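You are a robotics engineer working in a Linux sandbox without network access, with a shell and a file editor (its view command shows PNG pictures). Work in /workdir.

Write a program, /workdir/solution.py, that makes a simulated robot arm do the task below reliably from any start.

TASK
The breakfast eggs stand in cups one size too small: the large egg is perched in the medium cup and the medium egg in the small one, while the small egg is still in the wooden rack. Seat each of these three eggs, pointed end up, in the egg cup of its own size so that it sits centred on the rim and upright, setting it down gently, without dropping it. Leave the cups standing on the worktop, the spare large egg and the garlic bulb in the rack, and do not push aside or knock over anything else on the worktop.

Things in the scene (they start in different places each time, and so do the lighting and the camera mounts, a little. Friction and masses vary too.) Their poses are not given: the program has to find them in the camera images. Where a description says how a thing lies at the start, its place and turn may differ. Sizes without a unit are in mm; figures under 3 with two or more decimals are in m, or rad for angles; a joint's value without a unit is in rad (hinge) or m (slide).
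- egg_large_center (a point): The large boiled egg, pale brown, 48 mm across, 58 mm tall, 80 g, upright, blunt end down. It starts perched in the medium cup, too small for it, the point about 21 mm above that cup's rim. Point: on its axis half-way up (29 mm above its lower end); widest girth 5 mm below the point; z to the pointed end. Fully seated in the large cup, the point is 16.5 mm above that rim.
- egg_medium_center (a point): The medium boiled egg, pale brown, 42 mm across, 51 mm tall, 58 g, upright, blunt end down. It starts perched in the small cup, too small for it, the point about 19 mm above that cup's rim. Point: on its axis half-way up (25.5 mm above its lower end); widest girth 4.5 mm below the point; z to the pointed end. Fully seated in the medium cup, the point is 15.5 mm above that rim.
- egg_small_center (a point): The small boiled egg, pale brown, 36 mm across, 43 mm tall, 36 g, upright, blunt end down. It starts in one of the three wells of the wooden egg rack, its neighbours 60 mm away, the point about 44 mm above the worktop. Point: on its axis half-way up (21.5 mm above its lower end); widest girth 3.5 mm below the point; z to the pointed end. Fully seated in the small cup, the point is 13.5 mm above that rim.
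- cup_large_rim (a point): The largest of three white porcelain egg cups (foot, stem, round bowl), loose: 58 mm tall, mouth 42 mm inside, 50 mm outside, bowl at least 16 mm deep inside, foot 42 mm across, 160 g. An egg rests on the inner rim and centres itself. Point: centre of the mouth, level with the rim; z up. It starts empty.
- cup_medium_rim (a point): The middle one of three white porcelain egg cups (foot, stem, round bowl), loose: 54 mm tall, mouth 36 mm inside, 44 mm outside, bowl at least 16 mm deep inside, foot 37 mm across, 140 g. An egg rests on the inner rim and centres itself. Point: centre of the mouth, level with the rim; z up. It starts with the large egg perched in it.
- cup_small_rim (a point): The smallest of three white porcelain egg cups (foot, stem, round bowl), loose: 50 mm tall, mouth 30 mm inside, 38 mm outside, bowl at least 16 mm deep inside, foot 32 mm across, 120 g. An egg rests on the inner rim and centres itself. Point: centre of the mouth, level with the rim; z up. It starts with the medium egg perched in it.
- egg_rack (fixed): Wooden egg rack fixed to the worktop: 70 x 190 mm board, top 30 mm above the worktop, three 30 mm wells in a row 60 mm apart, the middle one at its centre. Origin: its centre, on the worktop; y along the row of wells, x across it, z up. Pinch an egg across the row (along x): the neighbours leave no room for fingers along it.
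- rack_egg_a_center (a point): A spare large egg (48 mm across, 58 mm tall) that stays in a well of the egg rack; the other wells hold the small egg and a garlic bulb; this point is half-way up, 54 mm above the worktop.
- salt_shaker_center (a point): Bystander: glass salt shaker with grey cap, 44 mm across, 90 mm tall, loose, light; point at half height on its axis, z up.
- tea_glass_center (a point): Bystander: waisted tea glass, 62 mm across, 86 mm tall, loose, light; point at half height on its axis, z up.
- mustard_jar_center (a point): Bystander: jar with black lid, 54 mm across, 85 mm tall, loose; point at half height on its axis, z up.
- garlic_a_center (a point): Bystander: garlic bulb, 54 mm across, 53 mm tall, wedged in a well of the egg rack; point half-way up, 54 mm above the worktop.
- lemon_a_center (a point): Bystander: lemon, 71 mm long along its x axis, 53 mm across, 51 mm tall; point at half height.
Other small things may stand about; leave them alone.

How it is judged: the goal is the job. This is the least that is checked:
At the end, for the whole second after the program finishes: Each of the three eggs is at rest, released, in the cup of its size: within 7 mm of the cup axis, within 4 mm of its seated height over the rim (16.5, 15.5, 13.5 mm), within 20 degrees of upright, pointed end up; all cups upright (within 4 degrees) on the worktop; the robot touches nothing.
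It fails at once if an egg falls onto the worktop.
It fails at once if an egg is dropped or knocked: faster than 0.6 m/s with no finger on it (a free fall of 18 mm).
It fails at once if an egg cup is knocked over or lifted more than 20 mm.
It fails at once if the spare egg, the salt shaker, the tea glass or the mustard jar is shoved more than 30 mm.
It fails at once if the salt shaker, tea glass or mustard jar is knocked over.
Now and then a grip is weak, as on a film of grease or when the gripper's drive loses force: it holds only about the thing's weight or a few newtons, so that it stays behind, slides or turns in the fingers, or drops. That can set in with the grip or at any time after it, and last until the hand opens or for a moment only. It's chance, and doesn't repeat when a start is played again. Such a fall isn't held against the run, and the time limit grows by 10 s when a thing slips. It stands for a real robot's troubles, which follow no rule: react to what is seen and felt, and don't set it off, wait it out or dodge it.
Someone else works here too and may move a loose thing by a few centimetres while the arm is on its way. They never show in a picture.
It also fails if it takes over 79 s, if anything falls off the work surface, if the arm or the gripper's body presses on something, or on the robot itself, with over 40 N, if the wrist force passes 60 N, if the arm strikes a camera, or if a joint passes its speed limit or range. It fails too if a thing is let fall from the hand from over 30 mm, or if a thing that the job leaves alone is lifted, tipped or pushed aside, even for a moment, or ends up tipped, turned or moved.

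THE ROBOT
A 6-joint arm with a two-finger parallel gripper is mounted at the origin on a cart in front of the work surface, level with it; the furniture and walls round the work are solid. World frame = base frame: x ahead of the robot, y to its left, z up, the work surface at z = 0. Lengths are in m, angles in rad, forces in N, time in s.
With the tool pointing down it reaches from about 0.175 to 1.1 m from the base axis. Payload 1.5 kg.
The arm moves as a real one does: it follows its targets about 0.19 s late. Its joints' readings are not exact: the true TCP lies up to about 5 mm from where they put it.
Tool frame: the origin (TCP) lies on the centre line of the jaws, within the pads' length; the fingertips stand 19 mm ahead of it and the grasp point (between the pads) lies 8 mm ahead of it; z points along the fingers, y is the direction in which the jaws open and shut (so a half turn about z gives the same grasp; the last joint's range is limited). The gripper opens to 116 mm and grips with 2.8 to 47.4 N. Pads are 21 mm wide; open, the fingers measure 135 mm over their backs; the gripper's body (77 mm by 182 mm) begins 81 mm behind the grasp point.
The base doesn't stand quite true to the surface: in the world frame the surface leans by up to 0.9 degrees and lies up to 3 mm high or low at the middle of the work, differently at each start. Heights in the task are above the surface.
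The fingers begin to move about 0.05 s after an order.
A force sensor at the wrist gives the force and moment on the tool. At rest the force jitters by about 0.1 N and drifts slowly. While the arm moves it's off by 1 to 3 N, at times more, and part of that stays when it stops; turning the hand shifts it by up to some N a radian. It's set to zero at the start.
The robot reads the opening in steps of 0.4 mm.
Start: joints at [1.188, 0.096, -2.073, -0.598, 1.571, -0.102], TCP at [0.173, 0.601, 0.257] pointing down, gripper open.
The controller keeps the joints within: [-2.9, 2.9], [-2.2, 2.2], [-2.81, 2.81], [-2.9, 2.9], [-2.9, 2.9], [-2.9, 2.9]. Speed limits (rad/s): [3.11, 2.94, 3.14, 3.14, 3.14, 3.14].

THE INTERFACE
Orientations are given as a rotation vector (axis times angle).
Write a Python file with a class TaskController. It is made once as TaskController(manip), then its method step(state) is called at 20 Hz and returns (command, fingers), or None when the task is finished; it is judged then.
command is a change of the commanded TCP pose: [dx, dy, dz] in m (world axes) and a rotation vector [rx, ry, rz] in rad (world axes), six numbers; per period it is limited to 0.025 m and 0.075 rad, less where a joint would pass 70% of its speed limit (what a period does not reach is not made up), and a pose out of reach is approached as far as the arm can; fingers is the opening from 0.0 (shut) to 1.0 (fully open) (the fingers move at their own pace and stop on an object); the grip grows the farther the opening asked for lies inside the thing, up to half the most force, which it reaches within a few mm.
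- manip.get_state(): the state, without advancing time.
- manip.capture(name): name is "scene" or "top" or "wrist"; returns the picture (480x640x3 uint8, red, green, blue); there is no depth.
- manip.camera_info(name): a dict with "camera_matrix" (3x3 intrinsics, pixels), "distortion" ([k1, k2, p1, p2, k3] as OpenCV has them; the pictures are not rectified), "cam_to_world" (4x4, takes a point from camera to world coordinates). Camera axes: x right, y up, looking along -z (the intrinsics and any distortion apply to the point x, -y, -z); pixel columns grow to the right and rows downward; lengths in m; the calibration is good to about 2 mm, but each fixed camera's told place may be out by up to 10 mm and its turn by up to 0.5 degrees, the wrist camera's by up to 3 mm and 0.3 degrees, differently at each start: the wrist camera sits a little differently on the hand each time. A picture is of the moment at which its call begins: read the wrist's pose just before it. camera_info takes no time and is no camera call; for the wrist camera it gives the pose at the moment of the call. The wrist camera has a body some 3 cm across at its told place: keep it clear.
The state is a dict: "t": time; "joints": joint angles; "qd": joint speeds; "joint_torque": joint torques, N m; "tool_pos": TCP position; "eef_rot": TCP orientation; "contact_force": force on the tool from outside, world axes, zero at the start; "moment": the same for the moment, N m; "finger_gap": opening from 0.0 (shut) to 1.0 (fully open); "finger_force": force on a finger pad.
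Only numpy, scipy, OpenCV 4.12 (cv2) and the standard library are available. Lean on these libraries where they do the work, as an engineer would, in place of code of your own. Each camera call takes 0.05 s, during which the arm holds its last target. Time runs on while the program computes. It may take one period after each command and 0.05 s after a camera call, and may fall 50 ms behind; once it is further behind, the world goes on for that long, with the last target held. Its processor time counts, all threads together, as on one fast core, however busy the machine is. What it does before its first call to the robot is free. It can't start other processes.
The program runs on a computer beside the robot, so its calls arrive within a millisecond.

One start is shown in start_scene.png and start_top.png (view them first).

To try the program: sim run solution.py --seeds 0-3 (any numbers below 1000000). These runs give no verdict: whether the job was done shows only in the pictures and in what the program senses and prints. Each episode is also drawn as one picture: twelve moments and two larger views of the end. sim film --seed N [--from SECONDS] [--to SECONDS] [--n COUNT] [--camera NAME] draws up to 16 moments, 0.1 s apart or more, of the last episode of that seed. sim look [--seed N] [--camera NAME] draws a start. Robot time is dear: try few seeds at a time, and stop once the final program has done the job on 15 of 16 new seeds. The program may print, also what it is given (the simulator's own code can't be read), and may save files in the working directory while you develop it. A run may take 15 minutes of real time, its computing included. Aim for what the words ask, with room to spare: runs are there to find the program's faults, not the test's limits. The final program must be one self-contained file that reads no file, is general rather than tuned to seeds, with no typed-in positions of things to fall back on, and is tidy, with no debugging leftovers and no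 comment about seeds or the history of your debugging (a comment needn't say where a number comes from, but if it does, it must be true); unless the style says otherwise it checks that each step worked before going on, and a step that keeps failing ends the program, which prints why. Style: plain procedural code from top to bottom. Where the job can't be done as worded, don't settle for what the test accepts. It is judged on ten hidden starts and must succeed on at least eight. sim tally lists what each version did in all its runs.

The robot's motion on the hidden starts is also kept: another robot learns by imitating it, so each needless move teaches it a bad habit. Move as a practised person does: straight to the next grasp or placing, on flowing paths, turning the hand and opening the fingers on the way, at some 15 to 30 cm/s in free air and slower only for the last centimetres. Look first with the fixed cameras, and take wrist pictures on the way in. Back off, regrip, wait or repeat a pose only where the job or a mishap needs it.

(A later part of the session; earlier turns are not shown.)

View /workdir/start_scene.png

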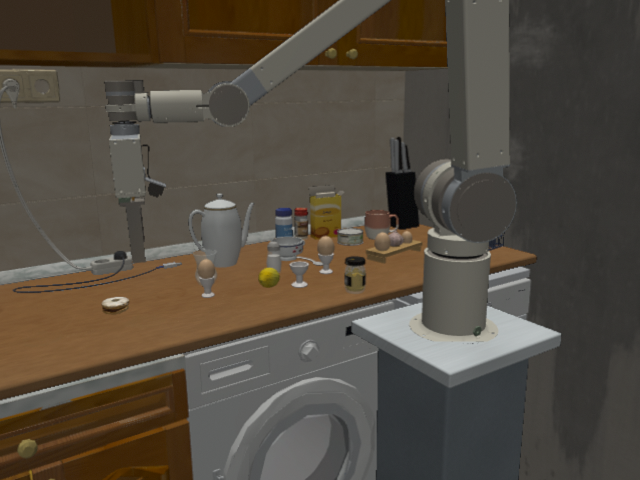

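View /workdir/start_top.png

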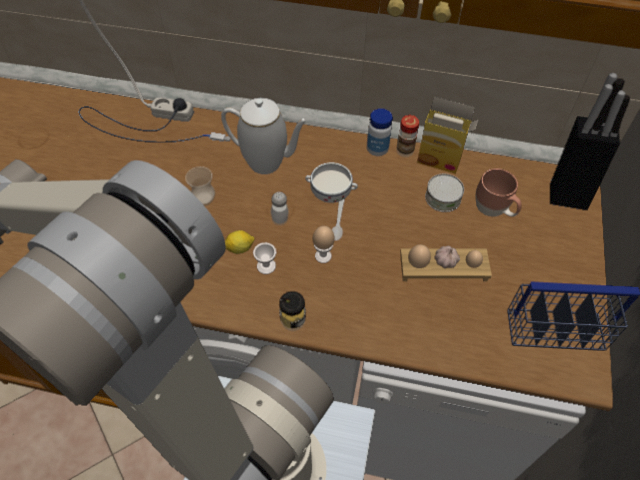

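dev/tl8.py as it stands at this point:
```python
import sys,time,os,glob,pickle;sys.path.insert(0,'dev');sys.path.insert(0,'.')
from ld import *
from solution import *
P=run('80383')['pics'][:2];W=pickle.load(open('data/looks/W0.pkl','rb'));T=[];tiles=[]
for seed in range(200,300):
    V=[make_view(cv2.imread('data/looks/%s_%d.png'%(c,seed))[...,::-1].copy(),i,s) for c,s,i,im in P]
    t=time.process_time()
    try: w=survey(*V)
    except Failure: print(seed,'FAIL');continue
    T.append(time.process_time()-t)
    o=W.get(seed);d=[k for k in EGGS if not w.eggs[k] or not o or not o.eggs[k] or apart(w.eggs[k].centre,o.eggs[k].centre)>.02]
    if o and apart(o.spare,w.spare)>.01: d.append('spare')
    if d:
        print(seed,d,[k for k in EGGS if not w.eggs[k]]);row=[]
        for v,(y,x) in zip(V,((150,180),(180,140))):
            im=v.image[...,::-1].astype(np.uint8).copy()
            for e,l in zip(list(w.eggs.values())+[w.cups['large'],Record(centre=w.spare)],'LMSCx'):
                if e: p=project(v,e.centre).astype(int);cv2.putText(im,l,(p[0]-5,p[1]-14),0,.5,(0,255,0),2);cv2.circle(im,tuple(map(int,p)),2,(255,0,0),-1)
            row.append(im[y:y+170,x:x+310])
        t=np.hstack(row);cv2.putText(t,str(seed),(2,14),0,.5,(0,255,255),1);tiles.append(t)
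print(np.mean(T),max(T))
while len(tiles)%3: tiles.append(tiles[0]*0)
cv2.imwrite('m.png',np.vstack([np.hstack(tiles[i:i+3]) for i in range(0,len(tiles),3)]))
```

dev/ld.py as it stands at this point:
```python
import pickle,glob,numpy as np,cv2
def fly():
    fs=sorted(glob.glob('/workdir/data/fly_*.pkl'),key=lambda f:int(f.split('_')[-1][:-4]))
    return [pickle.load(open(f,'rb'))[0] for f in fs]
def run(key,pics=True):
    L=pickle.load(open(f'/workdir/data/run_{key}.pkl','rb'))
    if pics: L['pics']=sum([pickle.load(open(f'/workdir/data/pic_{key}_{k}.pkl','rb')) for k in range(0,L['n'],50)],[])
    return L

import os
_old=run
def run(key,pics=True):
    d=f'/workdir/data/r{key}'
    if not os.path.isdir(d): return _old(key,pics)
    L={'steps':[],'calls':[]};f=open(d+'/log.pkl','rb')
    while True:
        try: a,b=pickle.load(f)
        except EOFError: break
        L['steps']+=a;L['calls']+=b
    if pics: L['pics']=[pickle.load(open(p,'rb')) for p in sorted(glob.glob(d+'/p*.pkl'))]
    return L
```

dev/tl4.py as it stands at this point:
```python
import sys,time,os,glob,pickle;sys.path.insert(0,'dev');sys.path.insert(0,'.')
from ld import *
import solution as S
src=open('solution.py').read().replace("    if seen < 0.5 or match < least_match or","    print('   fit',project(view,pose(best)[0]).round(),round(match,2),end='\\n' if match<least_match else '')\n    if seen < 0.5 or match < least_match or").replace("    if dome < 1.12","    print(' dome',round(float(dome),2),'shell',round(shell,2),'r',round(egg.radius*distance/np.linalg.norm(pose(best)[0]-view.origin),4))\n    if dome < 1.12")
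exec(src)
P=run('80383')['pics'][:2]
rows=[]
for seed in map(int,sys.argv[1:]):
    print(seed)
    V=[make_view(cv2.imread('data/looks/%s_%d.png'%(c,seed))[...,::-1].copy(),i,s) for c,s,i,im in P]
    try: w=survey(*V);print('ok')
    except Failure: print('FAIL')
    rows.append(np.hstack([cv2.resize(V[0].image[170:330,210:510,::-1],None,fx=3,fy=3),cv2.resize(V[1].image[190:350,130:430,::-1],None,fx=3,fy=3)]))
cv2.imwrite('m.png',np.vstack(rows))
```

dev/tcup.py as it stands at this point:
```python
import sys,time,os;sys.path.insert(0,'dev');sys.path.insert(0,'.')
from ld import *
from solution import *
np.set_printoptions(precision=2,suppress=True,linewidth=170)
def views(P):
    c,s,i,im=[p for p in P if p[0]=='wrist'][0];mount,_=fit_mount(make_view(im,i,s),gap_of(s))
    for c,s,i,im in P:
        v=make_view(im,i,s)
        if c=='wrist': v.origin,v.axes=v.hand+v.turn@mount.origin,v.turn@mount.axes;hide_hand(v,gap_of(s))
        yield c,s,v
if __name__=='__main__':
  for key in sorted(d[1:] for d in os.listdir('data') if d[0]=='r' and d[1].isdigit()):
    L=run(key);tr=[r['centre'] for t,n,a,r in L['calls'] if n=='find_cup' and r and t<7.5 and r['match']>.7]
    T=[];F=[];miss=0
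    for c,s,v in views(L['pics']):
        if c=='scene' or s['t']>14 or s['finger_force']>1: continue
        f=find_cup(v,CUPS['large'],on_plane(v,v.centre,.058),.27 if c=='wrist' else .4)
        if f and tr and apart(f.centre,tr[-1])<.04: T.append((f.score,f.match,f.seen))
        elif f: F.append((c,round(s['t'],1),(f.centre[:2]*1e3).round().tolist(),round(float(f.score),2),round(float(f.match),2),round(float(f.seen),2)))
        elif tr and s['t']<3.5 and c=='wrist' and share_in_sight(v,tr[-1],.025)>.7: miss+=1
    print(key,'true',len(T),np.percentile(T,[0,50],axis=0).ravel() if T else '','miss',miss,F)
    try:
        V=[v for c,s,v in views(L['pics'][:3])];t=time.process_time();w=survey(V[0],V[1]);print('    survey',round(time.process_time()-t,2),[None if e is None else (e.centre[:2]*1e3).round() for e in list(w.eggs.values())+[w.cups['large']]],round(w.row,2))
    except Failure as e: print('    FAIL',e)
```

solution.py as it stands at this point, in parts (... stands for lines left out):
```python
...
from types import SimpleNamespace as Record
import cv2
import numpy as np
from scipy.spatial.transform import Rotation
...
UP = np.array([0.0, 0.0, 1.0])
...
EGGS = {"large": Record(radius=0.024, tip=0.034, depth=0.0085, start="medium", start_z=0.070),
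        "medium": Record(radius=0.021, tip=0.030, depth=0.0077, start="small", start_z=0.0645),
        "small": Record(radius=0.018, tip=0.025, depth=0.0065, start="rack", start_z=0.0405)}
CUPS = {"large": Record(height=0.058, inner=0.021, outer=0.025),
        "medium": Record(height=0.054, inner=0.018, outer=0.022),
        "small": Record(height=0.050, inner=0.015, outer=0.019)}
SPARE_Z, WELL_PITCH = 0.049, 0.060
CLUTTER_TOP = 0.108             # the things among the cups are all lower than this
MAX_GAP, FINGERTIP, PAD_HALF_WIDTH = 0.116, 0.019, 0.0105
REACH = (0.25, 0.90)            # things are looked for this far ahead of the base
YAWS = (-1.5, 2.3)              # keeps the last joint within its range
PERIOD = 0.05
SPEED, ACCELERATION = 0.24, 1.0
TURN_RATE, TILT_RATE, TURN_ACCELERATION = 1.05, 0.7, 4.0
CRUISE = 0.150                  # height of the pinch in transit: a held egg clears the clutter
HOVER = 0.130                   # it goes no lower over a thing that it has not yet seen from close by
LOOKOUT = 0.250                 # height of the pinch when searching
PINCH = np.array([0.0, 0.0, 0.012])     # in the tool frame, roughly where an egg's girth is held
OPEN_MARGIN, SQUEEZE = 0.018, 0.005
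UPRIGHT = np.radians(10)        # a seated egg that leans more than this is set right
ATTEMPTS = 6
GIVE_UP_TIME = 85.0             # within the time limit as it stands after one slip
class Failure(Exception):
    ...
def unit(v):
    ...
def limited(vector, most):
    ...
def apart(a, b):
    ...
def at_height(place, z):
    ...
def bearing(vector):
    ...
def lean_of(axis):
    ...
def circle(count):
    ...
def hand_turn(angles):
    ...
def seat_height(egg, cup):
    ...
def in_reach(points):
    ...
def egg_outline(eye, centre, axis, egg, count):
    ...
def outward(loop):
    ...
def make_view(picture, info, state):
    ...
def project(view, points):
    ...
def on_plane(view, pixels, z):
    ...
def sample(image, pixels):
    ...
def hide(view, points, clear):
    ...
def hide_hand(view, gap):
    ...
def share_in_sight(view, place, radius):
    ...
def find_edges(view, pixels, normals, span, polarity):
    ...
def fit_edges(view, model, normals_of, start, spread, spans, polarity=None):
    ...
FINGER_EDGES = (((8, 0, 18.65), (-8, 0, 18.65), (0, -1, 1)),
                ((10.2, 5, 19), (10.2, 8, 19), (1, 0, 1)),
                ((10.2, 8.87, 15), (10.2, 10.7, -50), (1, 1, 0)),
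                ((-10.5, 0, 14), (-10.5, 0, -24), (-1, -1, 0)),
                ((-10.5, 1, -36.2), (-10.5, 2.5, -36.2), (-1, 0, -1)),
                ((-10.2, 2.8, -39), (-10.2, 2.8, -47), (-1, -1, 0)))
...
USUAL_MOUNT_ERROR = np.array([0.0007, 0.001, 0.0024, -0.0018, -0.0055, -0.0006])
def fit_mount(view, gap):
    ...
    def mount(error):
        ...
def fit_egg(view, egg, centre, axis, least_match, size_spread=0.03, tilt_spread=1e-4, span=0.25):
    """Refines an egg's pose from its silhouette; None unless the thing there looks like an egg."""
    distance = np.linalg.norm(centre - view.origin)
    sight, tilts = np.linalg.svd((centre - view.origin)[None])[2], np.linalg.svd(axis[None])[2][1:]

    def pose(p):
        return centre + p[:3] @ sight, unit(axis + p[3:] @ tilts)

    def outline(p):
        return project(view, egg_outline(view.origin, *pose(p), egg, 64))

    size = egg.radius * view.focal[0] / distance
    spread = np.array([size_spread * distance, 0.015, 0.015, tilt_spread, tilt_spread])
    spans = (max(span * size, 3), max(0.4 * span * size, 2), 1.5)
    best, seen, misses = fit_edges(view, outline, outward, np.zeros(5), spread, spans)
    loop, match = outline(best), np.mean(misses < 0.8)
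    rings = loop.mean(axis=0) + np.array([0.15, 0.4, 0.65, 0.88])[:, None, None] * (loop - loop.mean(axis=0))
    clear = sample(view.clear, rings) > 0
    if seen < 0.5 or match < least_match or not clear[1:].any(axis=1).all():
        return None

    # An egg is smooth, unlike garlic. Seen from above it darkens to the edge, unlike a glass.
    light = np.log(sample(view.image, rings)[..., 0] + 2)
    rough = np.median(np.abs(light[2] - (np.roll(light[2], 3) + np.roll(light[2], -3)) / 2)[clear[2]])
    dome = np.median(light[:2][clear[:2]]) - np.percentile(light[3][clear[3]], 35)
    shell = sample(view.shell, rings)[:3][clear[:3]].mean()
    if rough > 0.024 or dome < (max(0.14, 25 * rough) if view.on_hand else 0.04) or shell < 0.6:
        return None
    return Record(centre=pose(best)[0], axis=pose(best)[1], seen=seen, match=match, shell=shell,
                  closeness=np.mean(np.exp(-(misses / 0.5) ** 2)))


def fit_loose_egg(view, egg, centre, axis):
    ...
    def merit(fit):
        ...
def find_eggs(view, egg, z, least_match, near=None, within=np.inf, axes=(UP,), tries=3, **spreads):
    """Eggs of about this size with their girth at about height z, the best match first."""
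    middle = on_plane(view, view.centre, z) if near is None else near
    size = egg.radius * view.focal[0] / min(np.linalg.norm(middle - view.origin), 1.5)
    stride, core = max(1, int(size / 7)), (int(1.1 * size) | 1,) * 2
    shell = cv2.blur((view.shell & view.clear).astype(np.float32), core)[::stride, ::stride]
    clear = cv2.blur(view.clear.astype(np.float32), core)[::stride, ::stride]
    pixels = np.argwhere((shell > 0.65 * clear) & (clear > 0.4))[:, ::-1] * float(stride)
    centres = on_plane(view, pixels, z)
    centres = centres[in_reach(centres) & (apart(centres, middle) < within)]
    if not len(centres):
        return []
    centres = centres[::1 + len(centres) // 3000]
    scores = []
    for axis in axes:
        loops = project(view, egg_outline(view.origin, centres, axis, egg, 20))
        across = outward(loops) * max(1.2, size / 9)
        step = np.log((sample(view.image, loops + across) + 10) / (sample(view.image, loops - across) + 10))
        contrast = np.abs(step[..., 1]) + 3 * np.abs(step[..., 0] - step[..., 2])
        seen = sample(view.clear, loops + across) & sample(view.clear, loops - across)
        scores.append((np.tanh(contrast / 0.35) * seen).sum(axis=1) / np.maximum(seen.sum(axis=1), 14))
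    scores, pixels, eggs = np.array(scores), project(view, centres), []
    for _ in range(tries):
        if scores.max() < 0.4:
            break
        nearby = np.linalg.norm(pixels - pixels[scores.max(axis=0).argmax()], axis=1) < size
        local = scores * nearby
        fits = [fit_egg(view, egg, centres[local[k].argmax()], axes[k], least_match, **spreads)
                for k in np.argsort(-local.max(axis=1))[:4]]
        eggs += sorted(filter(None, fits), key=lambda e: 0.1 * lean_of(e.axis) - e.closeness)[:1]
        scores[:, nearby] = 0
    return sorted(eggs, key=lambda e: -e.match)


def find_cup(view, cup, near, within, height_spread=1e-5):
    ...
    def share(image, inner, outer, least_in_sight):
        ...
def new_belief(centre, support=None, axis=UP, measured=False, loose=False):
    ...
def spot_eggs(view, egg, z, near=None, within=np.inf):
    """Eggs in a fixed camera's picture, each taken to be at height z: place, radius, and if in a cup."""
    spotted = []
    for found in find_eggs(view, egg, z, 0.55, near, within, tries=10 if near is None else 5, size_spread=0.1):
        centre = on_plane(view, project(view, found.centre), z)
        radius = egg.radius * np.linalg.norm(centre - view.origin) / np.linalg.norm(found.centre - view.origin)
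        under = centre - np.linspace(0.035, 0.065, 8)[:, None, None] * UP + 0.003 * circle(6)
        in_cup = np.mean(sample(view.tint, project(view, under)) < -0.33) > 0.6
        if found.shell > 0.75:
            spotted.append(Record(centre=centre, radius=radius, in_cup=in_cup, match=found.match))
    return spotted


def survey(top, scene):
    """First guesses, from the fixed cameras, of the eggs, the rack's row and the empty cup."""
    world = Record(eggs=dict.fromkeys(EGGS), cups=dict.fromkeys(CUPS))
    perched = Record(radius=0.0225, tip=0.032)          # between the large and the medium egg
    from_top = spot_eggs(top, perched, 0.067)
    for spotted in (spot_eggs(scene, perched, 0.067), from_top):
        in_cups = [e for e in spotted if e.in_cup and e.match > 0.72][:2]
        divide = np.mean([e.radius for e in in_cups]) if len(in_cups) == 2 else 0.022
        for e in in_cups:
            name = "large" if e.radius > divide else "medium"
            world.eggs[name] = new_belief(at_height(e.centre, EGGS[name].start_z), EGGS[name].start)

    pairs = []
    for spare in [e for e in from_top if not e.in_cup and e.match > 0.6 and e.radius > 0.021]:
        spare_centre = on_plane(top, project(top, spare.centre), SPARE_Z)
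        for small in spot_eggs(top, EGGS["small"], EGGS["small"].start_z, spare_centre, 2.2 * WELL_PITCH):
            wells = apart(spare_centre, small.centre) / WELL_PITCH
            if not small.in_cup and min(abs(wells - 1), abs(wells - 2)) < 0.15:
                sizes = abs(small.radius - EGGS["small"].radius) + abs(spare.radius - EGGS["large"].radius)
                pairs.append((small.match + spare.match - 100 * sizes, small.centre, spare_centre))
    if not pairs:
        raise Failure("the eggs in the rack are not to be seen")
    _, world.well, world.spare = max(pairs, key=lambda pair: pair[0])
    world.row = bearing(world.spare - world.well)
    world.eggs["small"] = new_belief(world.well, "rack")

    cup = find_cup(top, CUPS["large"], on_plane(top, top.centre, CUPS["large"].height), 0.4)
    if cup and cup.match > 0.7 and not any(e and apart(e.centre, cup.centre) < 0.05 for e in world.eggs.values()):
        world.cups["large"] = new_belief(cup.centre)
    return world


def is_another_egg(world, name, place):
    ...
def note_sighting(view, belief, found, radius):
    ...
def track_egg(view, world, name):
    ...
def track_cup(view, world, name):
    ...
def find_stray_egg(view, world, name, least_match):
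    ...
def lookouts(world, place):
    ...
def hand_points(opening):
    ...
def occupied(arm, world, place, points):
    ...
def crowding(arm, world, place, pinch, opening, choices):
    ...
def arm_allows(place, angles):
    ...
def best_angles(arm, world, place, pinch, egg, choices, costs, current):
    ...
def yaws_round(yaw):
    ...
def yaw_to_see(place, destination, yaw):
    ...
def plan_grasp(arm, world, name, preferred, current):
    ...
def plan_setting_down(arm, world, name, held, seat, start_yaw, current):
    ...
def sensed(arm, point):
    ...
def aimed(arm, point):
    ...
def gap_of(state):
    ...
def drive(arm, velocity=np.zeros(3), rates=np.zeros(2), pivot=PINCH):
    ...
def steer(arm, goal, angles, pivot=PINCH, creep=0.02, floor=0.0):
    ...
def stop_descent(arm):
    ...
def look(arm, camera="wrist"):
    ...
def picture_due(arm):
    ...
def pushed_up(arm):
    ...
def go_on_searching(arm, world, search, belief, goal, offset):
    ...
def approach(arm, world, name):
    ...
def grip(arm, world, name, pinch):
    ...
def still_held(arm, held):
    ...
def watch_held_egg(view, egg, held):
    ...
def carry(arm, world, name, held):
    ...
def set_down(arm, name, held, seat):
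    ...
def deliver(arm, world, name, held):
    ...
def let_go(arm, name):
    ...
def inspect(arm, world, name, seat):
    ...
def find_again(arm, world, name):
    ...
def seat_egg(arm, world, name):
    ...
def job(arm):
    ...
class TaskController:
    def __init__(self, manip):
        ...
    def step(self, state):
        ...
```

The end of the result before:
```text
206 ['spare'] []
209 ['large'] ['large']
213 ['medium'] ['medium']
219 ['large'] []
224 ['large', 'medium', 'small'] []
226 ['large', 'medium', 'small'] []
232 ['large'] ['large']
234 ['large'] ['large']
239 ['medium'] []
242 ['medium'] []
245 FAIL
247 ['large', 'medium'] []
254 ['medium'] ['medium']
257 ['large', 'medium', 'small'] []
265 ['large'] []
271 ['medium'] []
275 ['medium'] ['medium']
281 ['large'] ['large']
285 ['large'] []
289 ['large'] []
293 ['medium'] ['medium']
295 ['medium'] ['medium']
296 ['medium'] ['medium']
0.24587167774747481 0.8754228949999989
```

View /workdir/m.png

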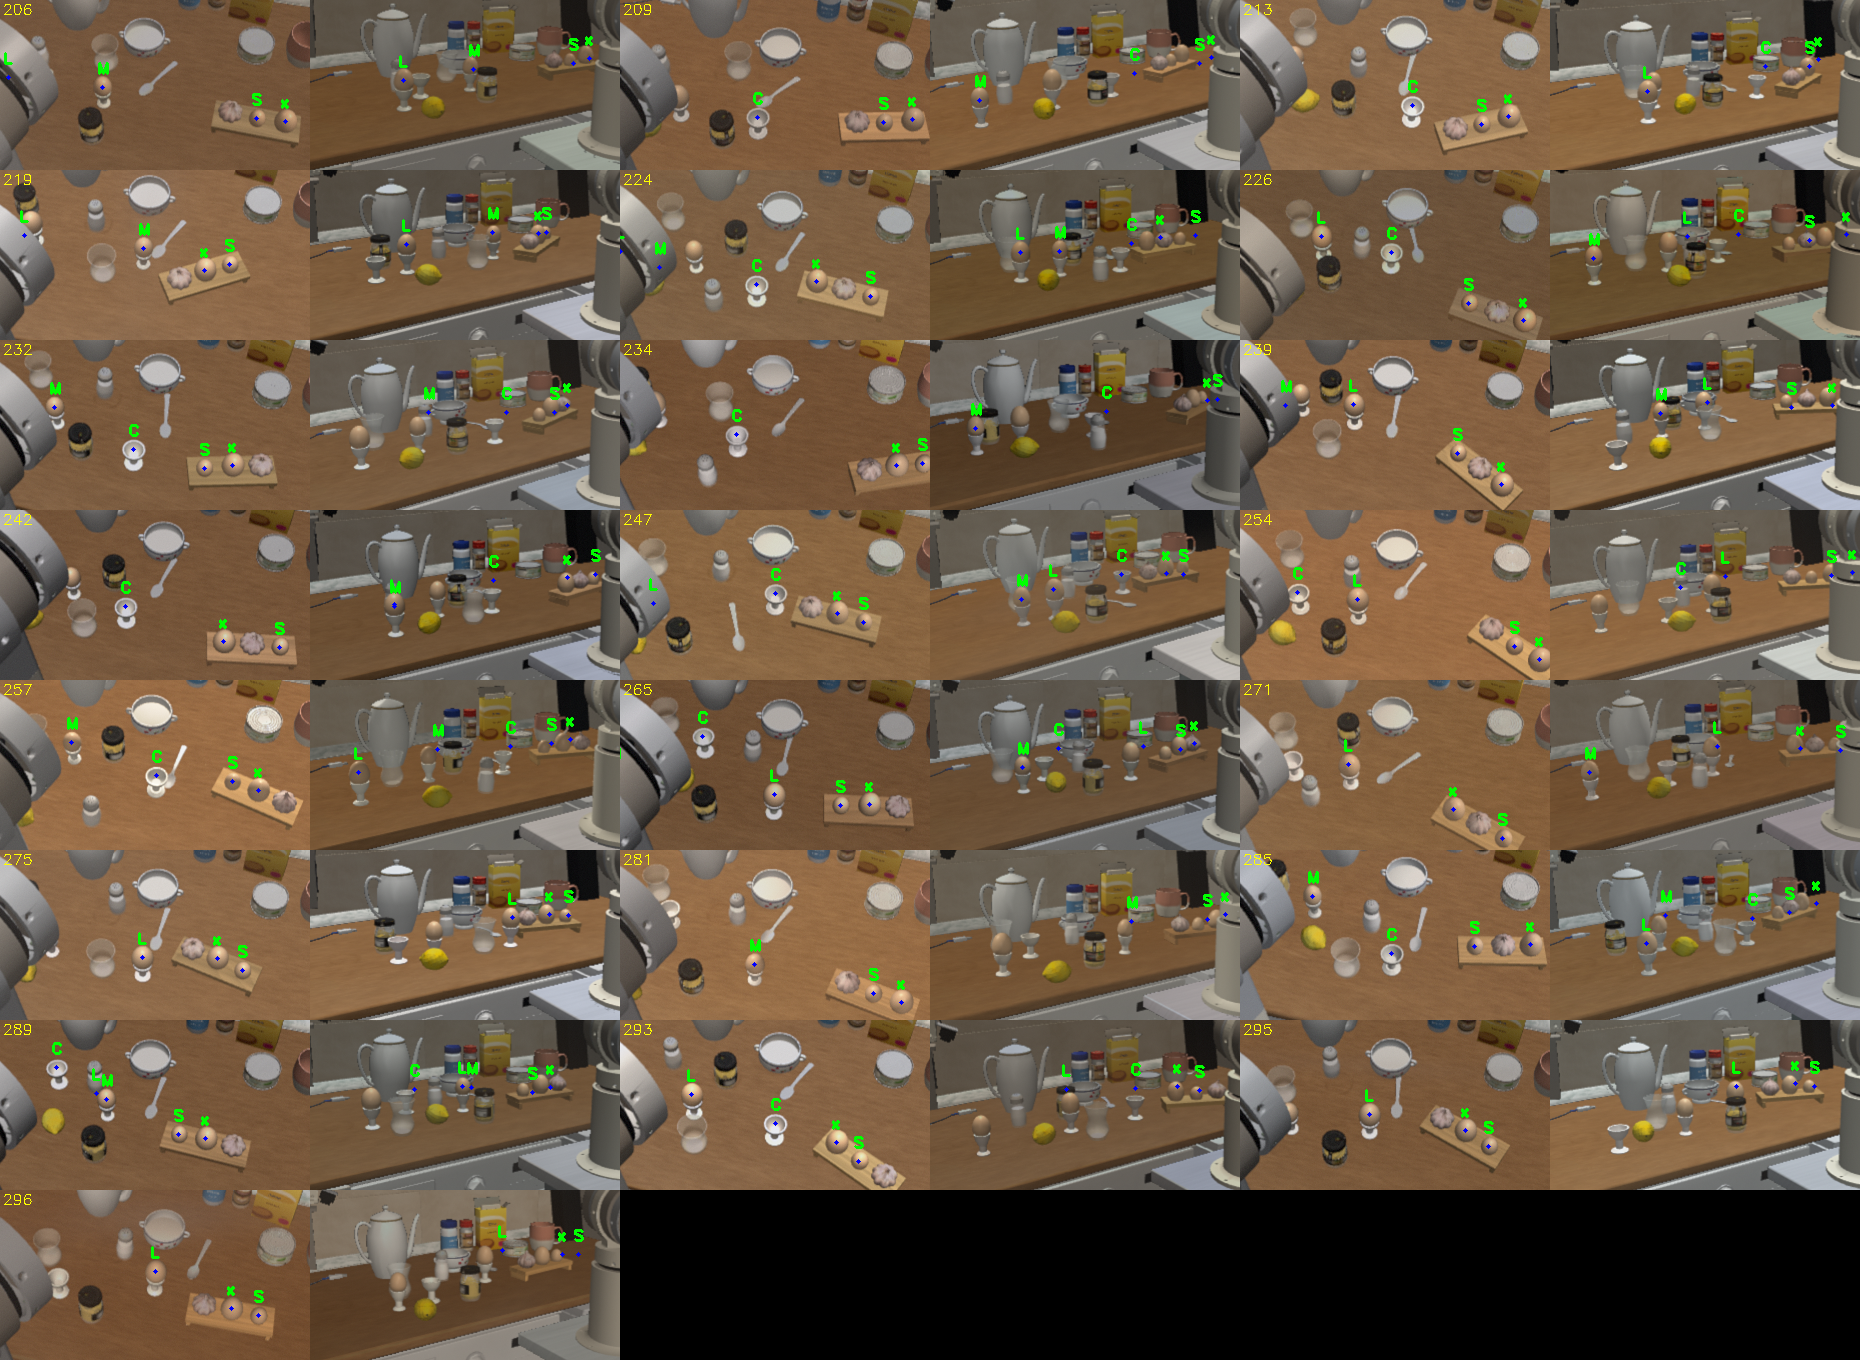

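```bash
cd /workdir && python3 - <<'E'
s=open('solution.py').read()
a=s[s.index("    from_top = spot_eggs(top, perched"):s.index("    pairs = []\n")]
b='''    from_top = spot_eggs(top, perched, 0.067)
    in_cups = [e for e in from_top if e.in_cup and e.match > 0.68]
    from_side = [e for e in spot_eggs(scene, perched, 0.067) if e.in_cup and e.match > 0.68]
    for e in in_cups:           # the scene camera only adds those that the arm hides from the top camera
        from_side = sorted(from_side, key=lambda other: np.linalg.norm(np.subtract(
            project(scene, e.centre), project(scene, other.centre))))[1:]
    if len(in_cups) == 1:
        divide = 0.022
    ...
'''
b='''    from_top, from_side = spot_eggs(top, perched, 0.067), spot_eggs(scene, perched, 0.067)
    unnamed = ["large", "medium"]
    for spotted in (from_top, from_side):       # the scene camera adds what the arm hides from the top camera
        in_cups = [e for e in spotted if e.in_cup and e.match > 0.68]
        for known in filter(None, world.eggs.values()):
            offsets = [np.linalg.norm(project(scene, e.centre) - project(scene, known.centre)) for e in in_cups]
            if offsets and min(offsets) < 30:
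                del in_cups[np.argmin(offsets)]
        in_cups = sorted(in_cups[:len(unnamed)], key=lambda e: -e.radius)
        for e in in_cups:
            is_medium = len(in_cups) < len(unnamed) and e.radius < 0.022
            name = unnamed.pop(int(is_medium))
            world.eggs[name] = new_belief(at_height(e.centre, EGGS[name].start_z), EGGS[name].start)

'''
open('solution.py','w').write(s.replace(a,b))
E
python3 dev/tl8.py
cat > dev/tl4.py <<'E'
import sys,time,os,glob,pickle;sys.path.insert(0,'dev');sys.path.insert(0,'.')
from ld import *
src=open('solution.py').read().replace("    if seen < 0.5 or match < least_match or","    print('   fit',project(view,pose(best)[0]).round(),round(match,2),end='\\n' if match<least_match else '')\n    if seen < 0.5 or match < least_match or").replace("    if rough > 0.024","    print(' dome %.2f rough %.3f shell %.2f r %.4f'%(dome,rough,shell,egg.radius*distance/np.linalg.norm(pose(best)[0]-view.origin)))\n    if rough > 0.024").replace("        if found.shell >","        print('  ->',project(view,centre).round(),in_cup,sample(view.tint,project(view,under)).mean(1).round(2))\n        if found.shell >")
exec(src)
P=run('80383')['pics'][:2]
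for seed in map(int,sys.argv[1:]):
    print(seed)
    V=[make_view(cv2.imread('data/looks/%s_%d.png'%(c,seed))[...,::-1].copy(),i,s) for c,s,i,im in P]
    try: w=survey(*V);print('ok')
    except Failure: print('FAIL')
E
python3 dev/tl4.py 245 209 234 | grep -v "0\.[2-5][0-9]*$"
```

```text
206 ['spare'] []
209 ['large'] ['large']
213 ['medium'] ['medium']
224 ['large', 'medium', 'small'] []
226 ['large', 'medium', 'small'] []
232 ['large'] []
234 ['large'] ['large']
242 ['medium'] []
245 FAIL
247 ['large', 'medium'] []
254 ['medium'] ['medium']
257 ['large', 'medium', 'small'] []
265 ['large'] []
271 ['medium'] []
275 ['medium'] ['medium']
281 ['large'] ['large']
285 ['large'] []
289 ['large'] []
293 ['medium'] ['medium']
294 ['large'] []
295 ['medium'] []
296 ['medium'] ['medium']
0.25123728188888894 0.9091488829999999
245
   fit [423. 261.] 0.73 dome 0.27 rough 0.042 shell 0.69 r 0.0228
   fit [525. 332.] 0.56 dome 0.10 rough 0.178 shell 0.83 r 0.0218
   fit [412. 137.] 0.8 dome 0.51 rough 0.042 shell 0.67 r 0.0230
   fit [278. 205.] 0.56 dome 0.13 rough 0.006 shell 0.70 r 0.0215
   fit [271. 278.] 0.67 dome 0.21 rough 0.018 shell 0.70 r 0.0190
  -> [271. 278.] False [-0.33 -0.24 -0.14 -0.06 -0.02 -0.01 -0.01 -0.01]
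  -> [278. 205.] False [-0.22 -0.1  -0.03  0.01  0.02  0.01  0.01  0.  ]
   fit [212. 265.] 0.97 dome 0.39 rough 0.014 shell 1.00 r 0.0227
   fit [368. 248.] 0.95 dome 0.42 rough 0.014 shell 1.00 r 0.0225
   fit [250. 262.] 0.98 dome 0.40 rough 0.012 shell 1.00 r 0.0196
   fit [300. 230.] 0.69 dome 0.35 rough 0.069 shell 0.30 r 0.0203
  -> [250. 262.] True [-0.53 -0.53 -0.52 -0.53 -0.53 -0.56 -0.55 -0.19]
  -> [212. 265.] True [-0.52 -0.52 -0.52 -0.52 -0.52 -0.52 -0.56 -0.67]
  -> [368. 248.] False [0.03 0.06 0.04 0.03 0.03 0.03 0.02 0.02]
FAIL
209
   fit [472. 270.] 0.95 dome 0.40 rough 0.008 shell 1.00 r 0.0236
  -> [472. 270.] False [-0.29 -0.25 -0.2  -0.15 -0.12 -0.11 -0.11 -0.11]
   fit [262. 261.] 0.94 dome 0.18 rough 0.009 shell 1.00 r 0.0227
   fit [295. 229.] 0.69 dome 0.23 rough 0.046 shell 0.70 r 0.0196
   fit [391. 234.] 0.83 dome 0.13 rough 0.009 shell 1.00 r 0.0225
   fit [189. 279.] 0.98 dome 0.17 rough 0.010 shell 1.00 r 0.0197
   fit [260. 249.] 0.14
  -> [189. 279.] True [-0.68 -0.68 -0.68 -0.67 -0.67 -0.68 -0.68 -0.64]
  -> [262. 261.] False [-0.68 -0.68 -0.66 -0.5  -0.05  0.64  1.18  1.32]
  -> [391. 234.] False [-0.1  -0.11 -0.08 -0.02  0.03  0.04  0.05  0.06]
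   fit [444. 273.] 0.88 dome 0.38 rough 0.008 shell 1.00 r 0.0179
   fit [472. 270.] 0.95 dome 0.40 rough 0.008 shell 1.00 r 0.0243
  -> [472. 270.] False [-0.3  -0.27 -0.22 -0.16 -0.12 -0.11 -0.11 -0.11]
  -> [444. 273.] False [-0.17 -0.13 -0.11 -0.1  -0.1  -0.11 -0.1  -0.1 ]
ok
234
   fit [456. 275.] 0.97 dome 0.45 rough 0.004 shell 1.00 r 0.0235
   fit [406. 151.] 0.75 dome 0.19 rough 0.069 shell 0.86 r 0.0208
   fit [612. 313.] 0.19
  -> [456. 275.] False [-0.34 -0.32 -0.26 -0.2  -0.14 -0.12 -0.12 -0.12]
   fit [229. 258.] 0.84 dome 0.43 rough 0.011 shell 1.00 r 0.0229
   fit [295. 227.] 0.59 dome 0.34 rough 0.031 shell 0.79 r 0.0199
   fit [185. 267.] 0.89 dome 0.46 rough 0.009 shell 1.00 r 0.0199
   fit [402. 240.] 0.69 dome 0.12 rough 0.017 shell 0.86 r 0.0225
   fit [410. 243.] 0.56 dome -0.01 rough 0.025 shell 1.00 r 0.0249
  -> [185. 267.] True [-0.75 -0.75 -0.75 -0.75 -0.75 -0.75 -0.75 -0.73]
  -> [229. 258.] False [-0.75 -0.75 -0.73 -0.47  0.32  0.84  0.92  0.89]
  -> [402. 240.] False [-0.1  -0.1  -0.1  -0.1  -0.06 -0.    0.02  0.03]
   fit [483. 273.] 0.97 dome 0.48 rough 0.007 shell 1.00 r 0.0179
   fit [456. 275.] 0.97 dome 0.45 rough 0.005 shell 1.00 r 0.0242
  -> [483. 273.] False [-0.21 -0.15 -0.12 -0.12 -0.12 -0.12 -0.12 -0.11]
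  -> [456. 275.] False [-0.35 -0.33 -0.28 -0.22 -0.16 -0.13 -0.12 -0.12]
ok
```

```bash
cd /workdir && sed -i 's/^exec(src)/exec(src.replace("    centres = centres[::1 +","    print(len(centres));centres = centres[::1 +").replace("        nearby = np","        print(\\"  score\\",scores.max().round(2),end=\\"\\");nearby = np"))/' dev/tl4.py && python3 dev/tl4.py 245 224| head -70;  python3 dev/tl4.py 254 275 281 293 296 213| grep -e '->' -e '^2..$'
```

```text
245
21144
  score 0.95   fit [423. 261.] 0.73 dome 0.27 rough 0.042 shell 0.69 r 0.0228
  score 0.94   fit [525. 332.] 0.56 dome 0.10 rough 0.178 shell 0.83 r 0.0218
  score 0.92   fit [523. 320.] 0.52
  score 0.88   fit [609. 304.] 0.45
  score 0.87   fit [412. 137.] 0.8 dome 0.51 rough 0.042 shell 0.67 r 0.0230
  score 0.83   fit [606. 334.] 0.23
  score 0.76   fit [278. 205.] 0.56 dome 0.13 rough 0.006 shell 0.70 r 0.0215
  score 0.73   fit [271. 278.] 0.67 dome 0.21 rough 0.018 shell 0.70 r 0.0190
  score 0.71   fit [554. 334.] 0.2
  score 0.7   fit [445. 125.] 0.42
  -> [271. 278.] False [-0.33 -0.24 -0.14 -0.06 -0.02 -0.01 -0.01 -0.01]
  -> [278. 205.] False [-0.22 -0.1  -0.03  0.01  0.02  0.01  0.01  0.  ]
4353
  score 0.96   fit [212. 265.] 0.97 dome 0.39 rough 0.014 shell 1.00 r 0.0227
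  score 0.88   fit [368. 248.] 0.95 dome 0.42 rough 0.014 shell 1.00 r 0.0225
  score 0.87   fit [250. 262.] 0.98 dome 0.40 rough 0.012 shell 1.00 r 0.0196
  score 0.86   fit [189. 261.] 0.3
  score 0.85   fit [385. 244.] 0.52
  score 0.83   fit [300. 230.] 0.69 dome 0.35 rough 0.069 shell 0.30 r 0.0203
  score 0.81   fit [346. 235.] 0.42
  score 0.75   fit [353. 254.] 0.48
  score 0.74   fit [198. 261.] 0.44
  score 0.73   fit [354. 243.] 0.55
  -> [250. 262.] True [-0.53 -0.53 -0.52 -0.53 -0.53 -0.56 -0.55 -0.19]
  -> [212. 265.] True [-0.52 -0.52 -0.52 -0.52 -0.52 -0.52 -0.56 -0.67]
  -> [368. 248.] False [0.03 0.06 0.04 0.03 0.03 0.03 0.02 0.02]
FAIL
224
20474
  score 0.95   fit [525. 339.] 0.58 dome 0.03 rough 0.173 shell 0.70 r 0.0204
  score 0.93   fit [404. 269.] 0.73 dome 0.34 rough 0.040 shell 0.85 r 0.0231
  score 0.91   fit [612. 321.] 0.36
  score 0.89   fit [316. 268.] 0.55
  score 0.84   fit [254. 231.] 0.69 dome 0.42 rough 0.011 shell 1.00 r 0.0208
  score 0.83   fit [533. 347.] 0.33
  score 0.82   fit [419. 147.] 0.73 dome 0.56 rough 0.044 shell 0.71 r 0.0227
  score 0.77   fit [610. 352.] 0.25
  score 0.73   fit [198. 117.] 0.38
  score 0.73   fit [376. 262.] 0.97 dome 0.48 rough 0.009 shell 1.00 r 0.0235
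  -> [376. 262.] False [-0.13 -0.13 -0.11 -0.1  -0.09 -0.09 -0.09 -0.09]
  -> [254. 231.] True [-0.4  -0.5  -0.51 -0.48 -0.45 -0.44 -0.46 -0.49]
1143
  score 0.99   fit [230. 263.] 0.95 dome 0.22 rough 0.010 shell 1.00 r 0.0225
  score 0.97   fit [356. 252.] 0.97 dome 0.25 rough 0.009 shell 1.00 r 0.0222
  score 0.96   fit [301. 233.] 0.61 dome 0.26 rough 0.046 shell 0.74 r 0.0191
  score 0.89   fit [269. 261.] 0.91 dome 0.25 rough 0.008 shell 1.00 r 0.0196
  score 0.75   fit [390. 247.] 0.58 dome 0.39 rough 0.014 shell 0.90 r 0.0215
  score 0.72   fit [359. 241.] 0.39
  score 0.6   fit [364. 253.] 0.34
  score 0.54   fit [382. 253.] 0.28
  score 0.54   fit [349. 246.] 0.12
  score 0.53   fit [271. 254.] 0.16
  -> [356. 252.] False [-0.02 -0.01 -0.   -0.   -0.   -0.    0.01  0.02]
  -> [230. 263.] True [-0.63 -0.63 -0.63 -0.63 -0.62 -0.62 -0.64 -0.69]
  -> [269. 261.] True [-0.63 -0.63 -0.63 -0.62 -0.63 -0.64 -0.64 -0.56]
  -> [390. 247.] False [-0.03 -0.01  0.02  0.03  0.03  0.03  0.03  0.03]
1949
  score 0.84   fit [404. 268.] 0.58 dome 0.14 rough 0.026 shell 0.82 r 0.0211
  score 0.81   fit [316. 267.] 0.53
  score 0.76   fit [431. 276.] 0.78 dome 0.48 rough 0.010 shell 1.00 r 0.0191
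  score 0.67   fit [377. 259.] 0.61 dome 0.34 rough 0.007 shell 1.00 r 0.0200
  score 0.58   fit [387. 276.] 0.48
  -> [431. 276.] False [-0.1  -0.09 -0.08 -0.09 -0.09 -0.09 -0.09 -0.08]
  -> [377. 259.] False [-0.13 -0.13 -0.13 -0.13 -0.12 -0.11 -0.1  -0.09]
ok
254
  -> [480. 300.] False [-0.29 -0.28 -0.25 -0.2  -0.15 -0.11 -0.1  -0.1 ]
  -> [297. 240.] True [-0.32 -0.37 -0.46 -0.53 -0.57 -0.57 -0.57 -0.56]
  -> [189. 274.] True [-0.59 -0.58 -0.58 -0.58 -0.57 -0.57 -0.59 -0.6 ]
  -> [414. 241.] False [-0.09 -0.11 -0.13 -0.12 -0.04  0.01  0.02  0.02]
  -> [454. 286.] False [-0.18 -0.14 -0.12 -0.11 -0.1  -0.1  -0.1  -0.1 ]
275
  -> [397. 258.] False [-0.22 -0.19 -0.16 -0.13 -0.11 -0.1  -0.1  -0.1 ]
  -> [322. 258.] True [-0.25 -0.32 -0.42 -0.52 -0.57 -0.56 -0.54 -0.52]
  -> [264. 262.] False [-0.58 -0.13  0.62  0.83  0.92  1.13  1.18  1.18]
  -> [376. 245.] False [-0.06 -0.03  0.02  0.04  0.04  0.03  0.02  0.02]
  -> [340. 249.] True [-0.61 -0.62 -0.62 -0.61 -0.61 -0.61 -0.61 -0.63]
  -> [397. 258.] False [-0.22 -0.2  -0.17 -0.14 -0.11 -0.1  -0.1  -0.1 ]
  -> [422. 271.] False [-0.13 -0.11 -0.1  -0.1  -0.1  -0.1  -0.1  -0.09]
281
  -> [461. 302.] False [-0.25 -0.23 -0.19 -0.13 -0.09 -0.06 -0.05 -0.05]
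  -> [315. 264.] True [-0.32 -0.4  -0.48 -0.52 -0.53 -0.53 -0.54 -0.54]
  -> [335. 259.] True [-0.62 -0.62 -0.61 -0.61 -0.62 -0.62 -0.63 -0.57]
  -> [212. 276.] True [-0.62 -0.61 -0.61 -0.61 -0.61 -0.62 -0.62 -0.62]
  -> [408. 250.] False [-0.09 -0.1  -0.09 -0.02  0.01  0.01  0.   -0.01]
  -> [407. 258.] False [ 0.   -0.01 -0.01 -0.01 -0.01 -0.03 -0.04 -0.04]
  -> [433. 294.] False [-0.14 -0.1  -0.06 -0.05 -0.05 -0.05 -0.05 -0.05]
293
  -> [396. 272.] False [-0.17 -0.16 -0.15 -0.13 -0.12 -0.12 -0.11 -0.11]
  -> [252. 225.] True [-0.24 -0.39 -0.54 -0.62 -0.6  -0.56 -0.54 -0.54]
  -> [385. 253.] False [0.07 0.05 0.02 0.   0.01 0.01 0.   0.  ]
  -> [280. 264.] True [-0.49 -0.49 -0.48 -0.47 -0.46 -0.47 -0.53 -0.58]
  -> [426. 251.] False [ 0.06  0.03  0.   -0.   -0.   -0.01 -0.02 -0.02]
  -> [419. 291.] False [-0.12 -0.11 -0.11 -0.11 -0.11 -0.11 -0.11 -0.11]
  -> [396. 272.] False [-0.17 -0.16 -0.15 -0.14 -0.13 -0.12 -0.11 -0.11]
296
  -> [411. 269.] False [-0.28 -0.24 -0.18 -0.11 -0.07 -0.04 -0.04 -0.04]
  -> [335. 232.] True [-0.33 -0.41 -0.52 -0.59 -0.62 -0.62 -0.61 -0.61]
  -> [371. 247.] False [-0.01 -0.01 -0.    0.01  0.01  0.   -0.01 -0.02]
  -> [314. 246.] True [-0.62 -0.62 -0.62 -0.62 -0.62 -0.62 -0.62 -0.63]
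  -> [386. 244.] False [-0.01 -0.   -0.   -0.   -0.01 -0.01 -0.01 -0.  ]
  -> [227. 274.] True [-0.62 -0.62 -0.62 -0.62 -0.62 -0.64 -0.64 -0.47]
  -> [411. 269.] False [-0.28 -0.26 -0.2  -0.13 -0.08 -0.05 -0.04 -0.04]
  -> [411. 269.] False [-0.28 -0.26 -0.2  -0.13 -0.08 -0.05 -0.04 -0.04]
  -> [438. 276.] False [-0.14 -0.08 -0.05 -0.04 -0.03 -0.03 -0.04 -0.04]
213
  -> [448. 266.] False [-0.2  -0.19 -0.16 -0.14 -0.12 -0.12 -0.12 -0.12]
  -> [237. 273.] True [-0.71 -0.71 -0.71 -0.7  -0.7  -0.7  -0.7  -0.73]
  -> [448. 266.] False [-0.21 -0.19 -0.17 -0.14 -0.13 -0.12 -0.12 -0.12]
  -> [421. 274.] False [-0.15 -0.13 -0.12 -0.12 -0.13 -0.13 -0.12 -0.12]
```

```bash
cd /workdir && python3 - <<'E'
s=open('solution.py').read()
def rep(a,b):
    global s
    assert s.count(a)==1,a
    s=s.replace(a,b)
rep("centres[::1 + len(centres) // 3000]","centres[::1 + len(centres) // (3000 if view.on_hand else 12000)]")
rep("tries=10 if near is None else 5","tries=14 if near is None else 6")
rep('''        under = centre - np.linspace(0.035, 0.065, 8)[:, None, None] * UP + 0.003 * circle(6)
        in_cup = np.mean(sample(view.tint, project(view, under)) < -0.33) > 0.6
''','''        under = centre - np.linspace(0.026, 0.061, 8)[:, None, None] * UP + 0.003 * circle(6)
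        own_tint = np.median(sample(view.tint, project(view, centre + 0.01 * circle(12))))
        in_cup = np.mean(sample(view.tint, project(view, under)) < own_tint - 0.24) > 0.3
''')
rep("if e.in_cup and e.match > 0.68]","if e.in_cup]")
open('solution.py','w').write(s)
E
python3 dev/tl8.py
```

View /workdir/m.png

```text
206 ['spare'] []
209 ['large'] []
213 ['medium'] ['medium']
219 ['medium'] []
224 ['large', 'medium', 'small'] []
226 ['large', 'medium', 'small'] []
232 ['large'] []
234 ['large'] []
238 ['medium'] []
242 ['medium'] []
247 ['large', 'medium'] []
254 ['medium'] []
257 ['large', 'medium', 'small'] []
265 ['large'] []
271 ['medium'] []
274 ['medium'] []
275 ['medium'] []
281 ['large'] []
285 ['large'] []
289 ['large'] []
293 ['medium'] []
294 ['large'] []
295 ['medium'] []
296 ['medium'] []
0.2915911133 0.9698371170000009
```

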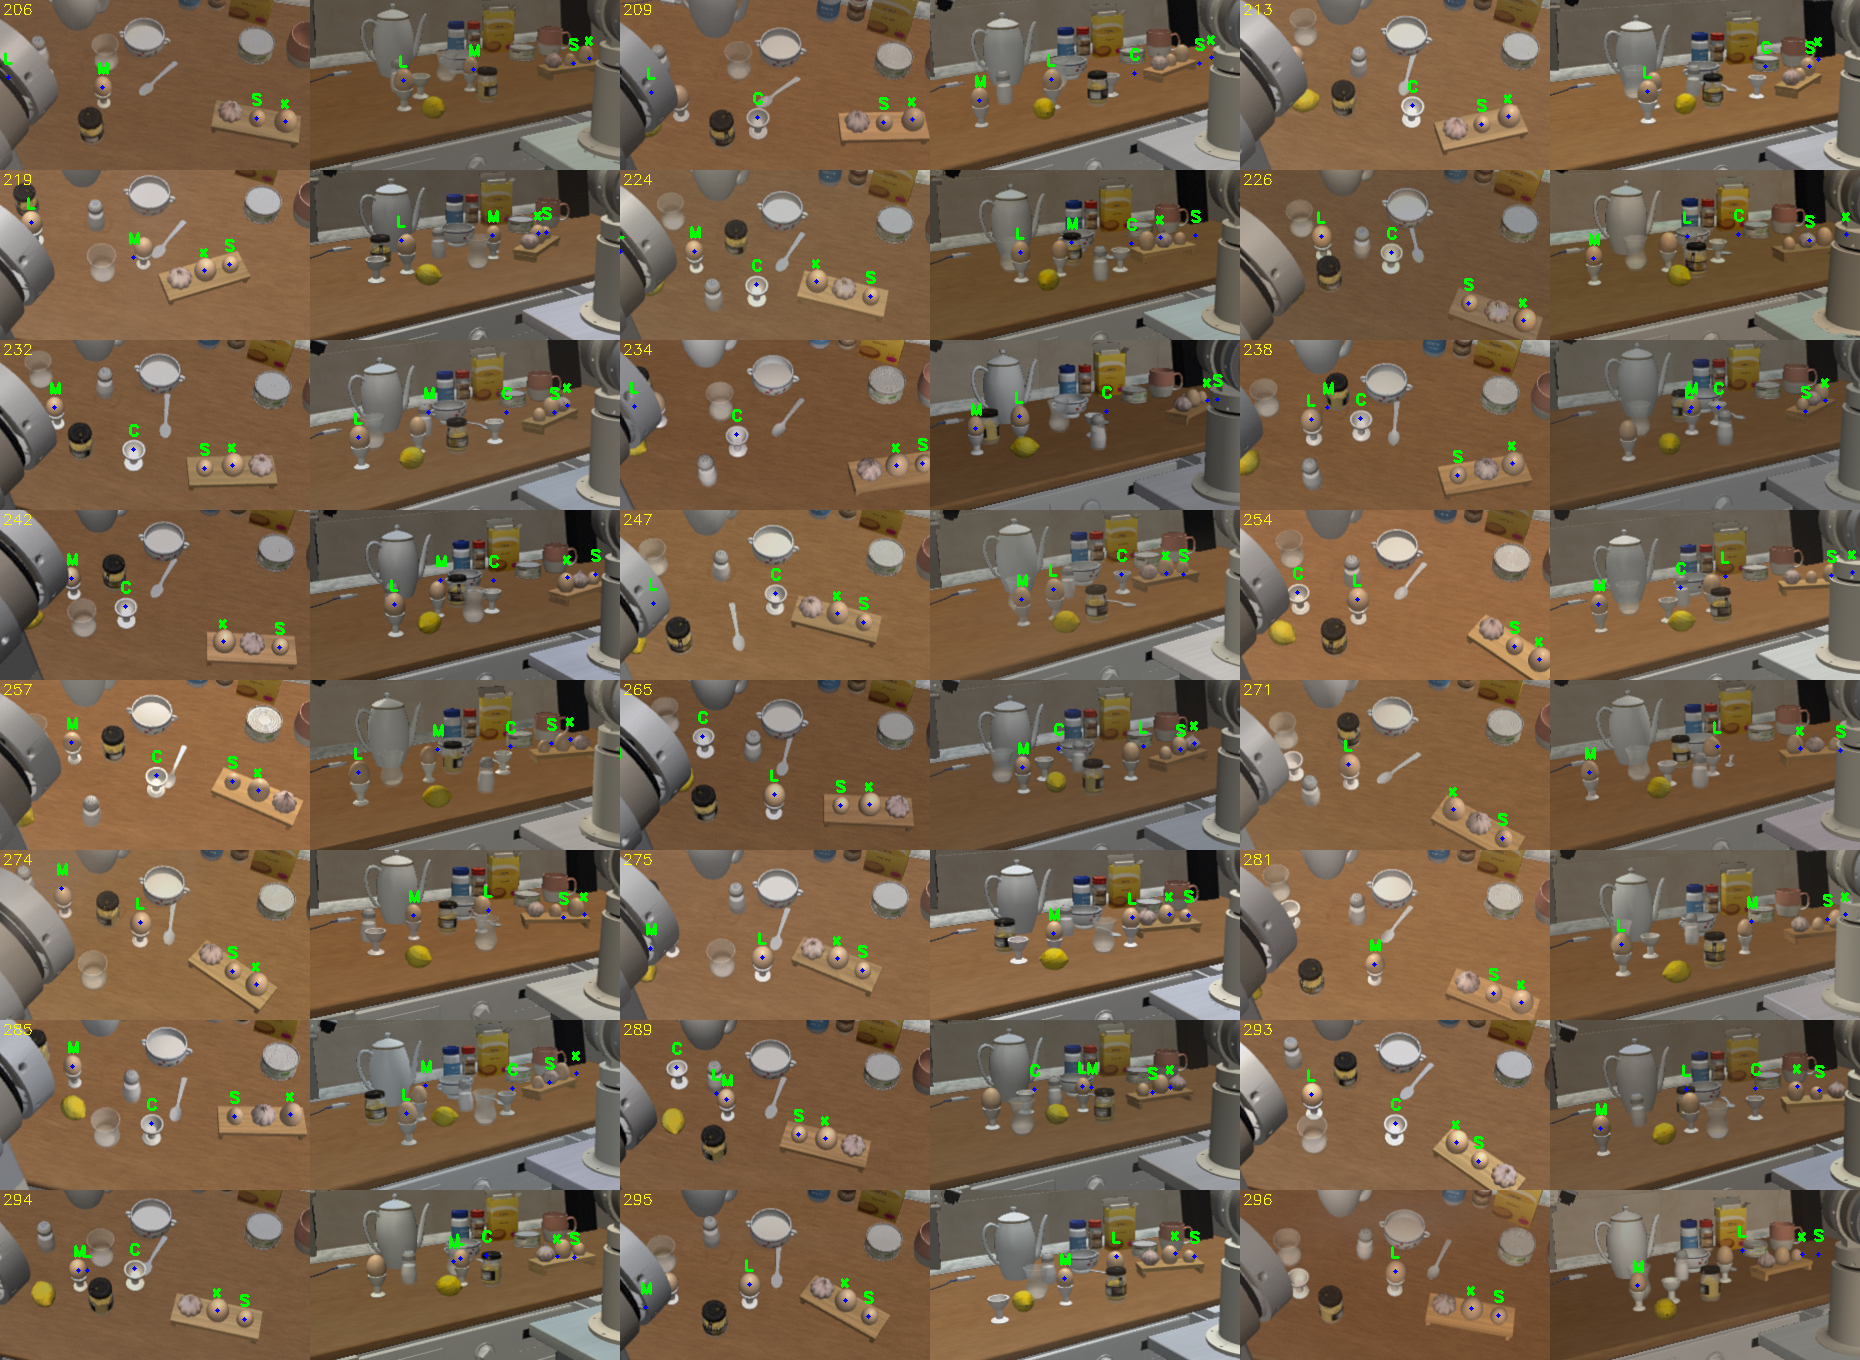

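```bash
cd /workdir && python3 - <<'E'
s=open('solution.py').read()
def rep(a,b):
    global s
    assert s.count(a)==1,a
    s=s.replace(a,b)
rep("np.median(sample(view.tint, project(view, centre + 0.01 * circle(12))))","np.percentile(sample(view.tint, project(view, centre + 0.013 * circle(12))), 70)")
rep("        if found.shell > 0.75:\n","        if found.shell > 0.75 and all(apart(centre, e.centre) > 0.035 for e in spotted):\n")
open('solution.py','w').write(s)
E
python3 dev/tl8.py | tr '\n' ' '; sed -i 's/v.origin,v.axes=v.hand+v.turn@mount.origin,v.turn@mount.axes;/v.on_hand=True;&/' dev/tcup.py; python3 dev/tcup.py | grep -e survey -e FAIL
```

```text
206 ['spare'] [] 209 ['large'] [] 213 ['medium'] ['medium'] 219 ['medium'] [] 224 ['large', 'medium', 'small'] [] 226 ['large', 'medium', 'small'] [] 232 ['large'] [] 234 ['large'] [] 242 ['medium'] [] 247 ['large', 'medium'] [] 254 ['medium'] [] 257 ['large', 'medium', 'small'] [] 265 ['large'] [] 271 ['medium'] [] 274 ['medium'] [] 275 ['medium'] [] 281 ['large'] [] 285 ['large'] [] 293 ['medium'] [] 295 ['medium'] [] 296 ['medium'] [] 0.29866231175 0.9532956460000008     survey 0.27 [array([543., 346.]), array([523., 195.]), array([ 466., -159.]), array([524., -21.])] -1.32
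    survey 0.26 [array([508.,  92.]), array([490., 421.]), array([ 458., -303.]), array([486., 176.])] 1.92
    survey 0.27 [array([534., 162.]), array([465.,  62.]), array([ 466., -234.]), None] -1.62
    survey 0.26 [array([519., 146.]), array([387., 395.]), array([ 508., -113.]), array([443.,  28.])] -1.77
    survey 0.33 [array([486., 389.]), array([449., 129.]), array([ 480., -239.]), array([486.,  18.])] 1.71
    survey 0.26 [array([453., 267.]), array([498., 333.]), array([ 490., -199.]), array([443.,  73.])] 1.89
    survey 0.29 [array([470., 160.]), array([456., 311.]), array([ 431., -218.]), array([468.,  64.])] 1.5
    survey 0.93 [array([508.,  50.]), array([509., 155.]), array([ 383., -296.]), None] 1.13
    survey 0.28 [array([495.,  97.]), array([433., 276.]), array([ 468., -173.]), None] -1.81
    survey 0.27 [array([438., 230.]), array([492., 422.]), array([ 436., -230.]), array([534.,  66.])] -2.11
```

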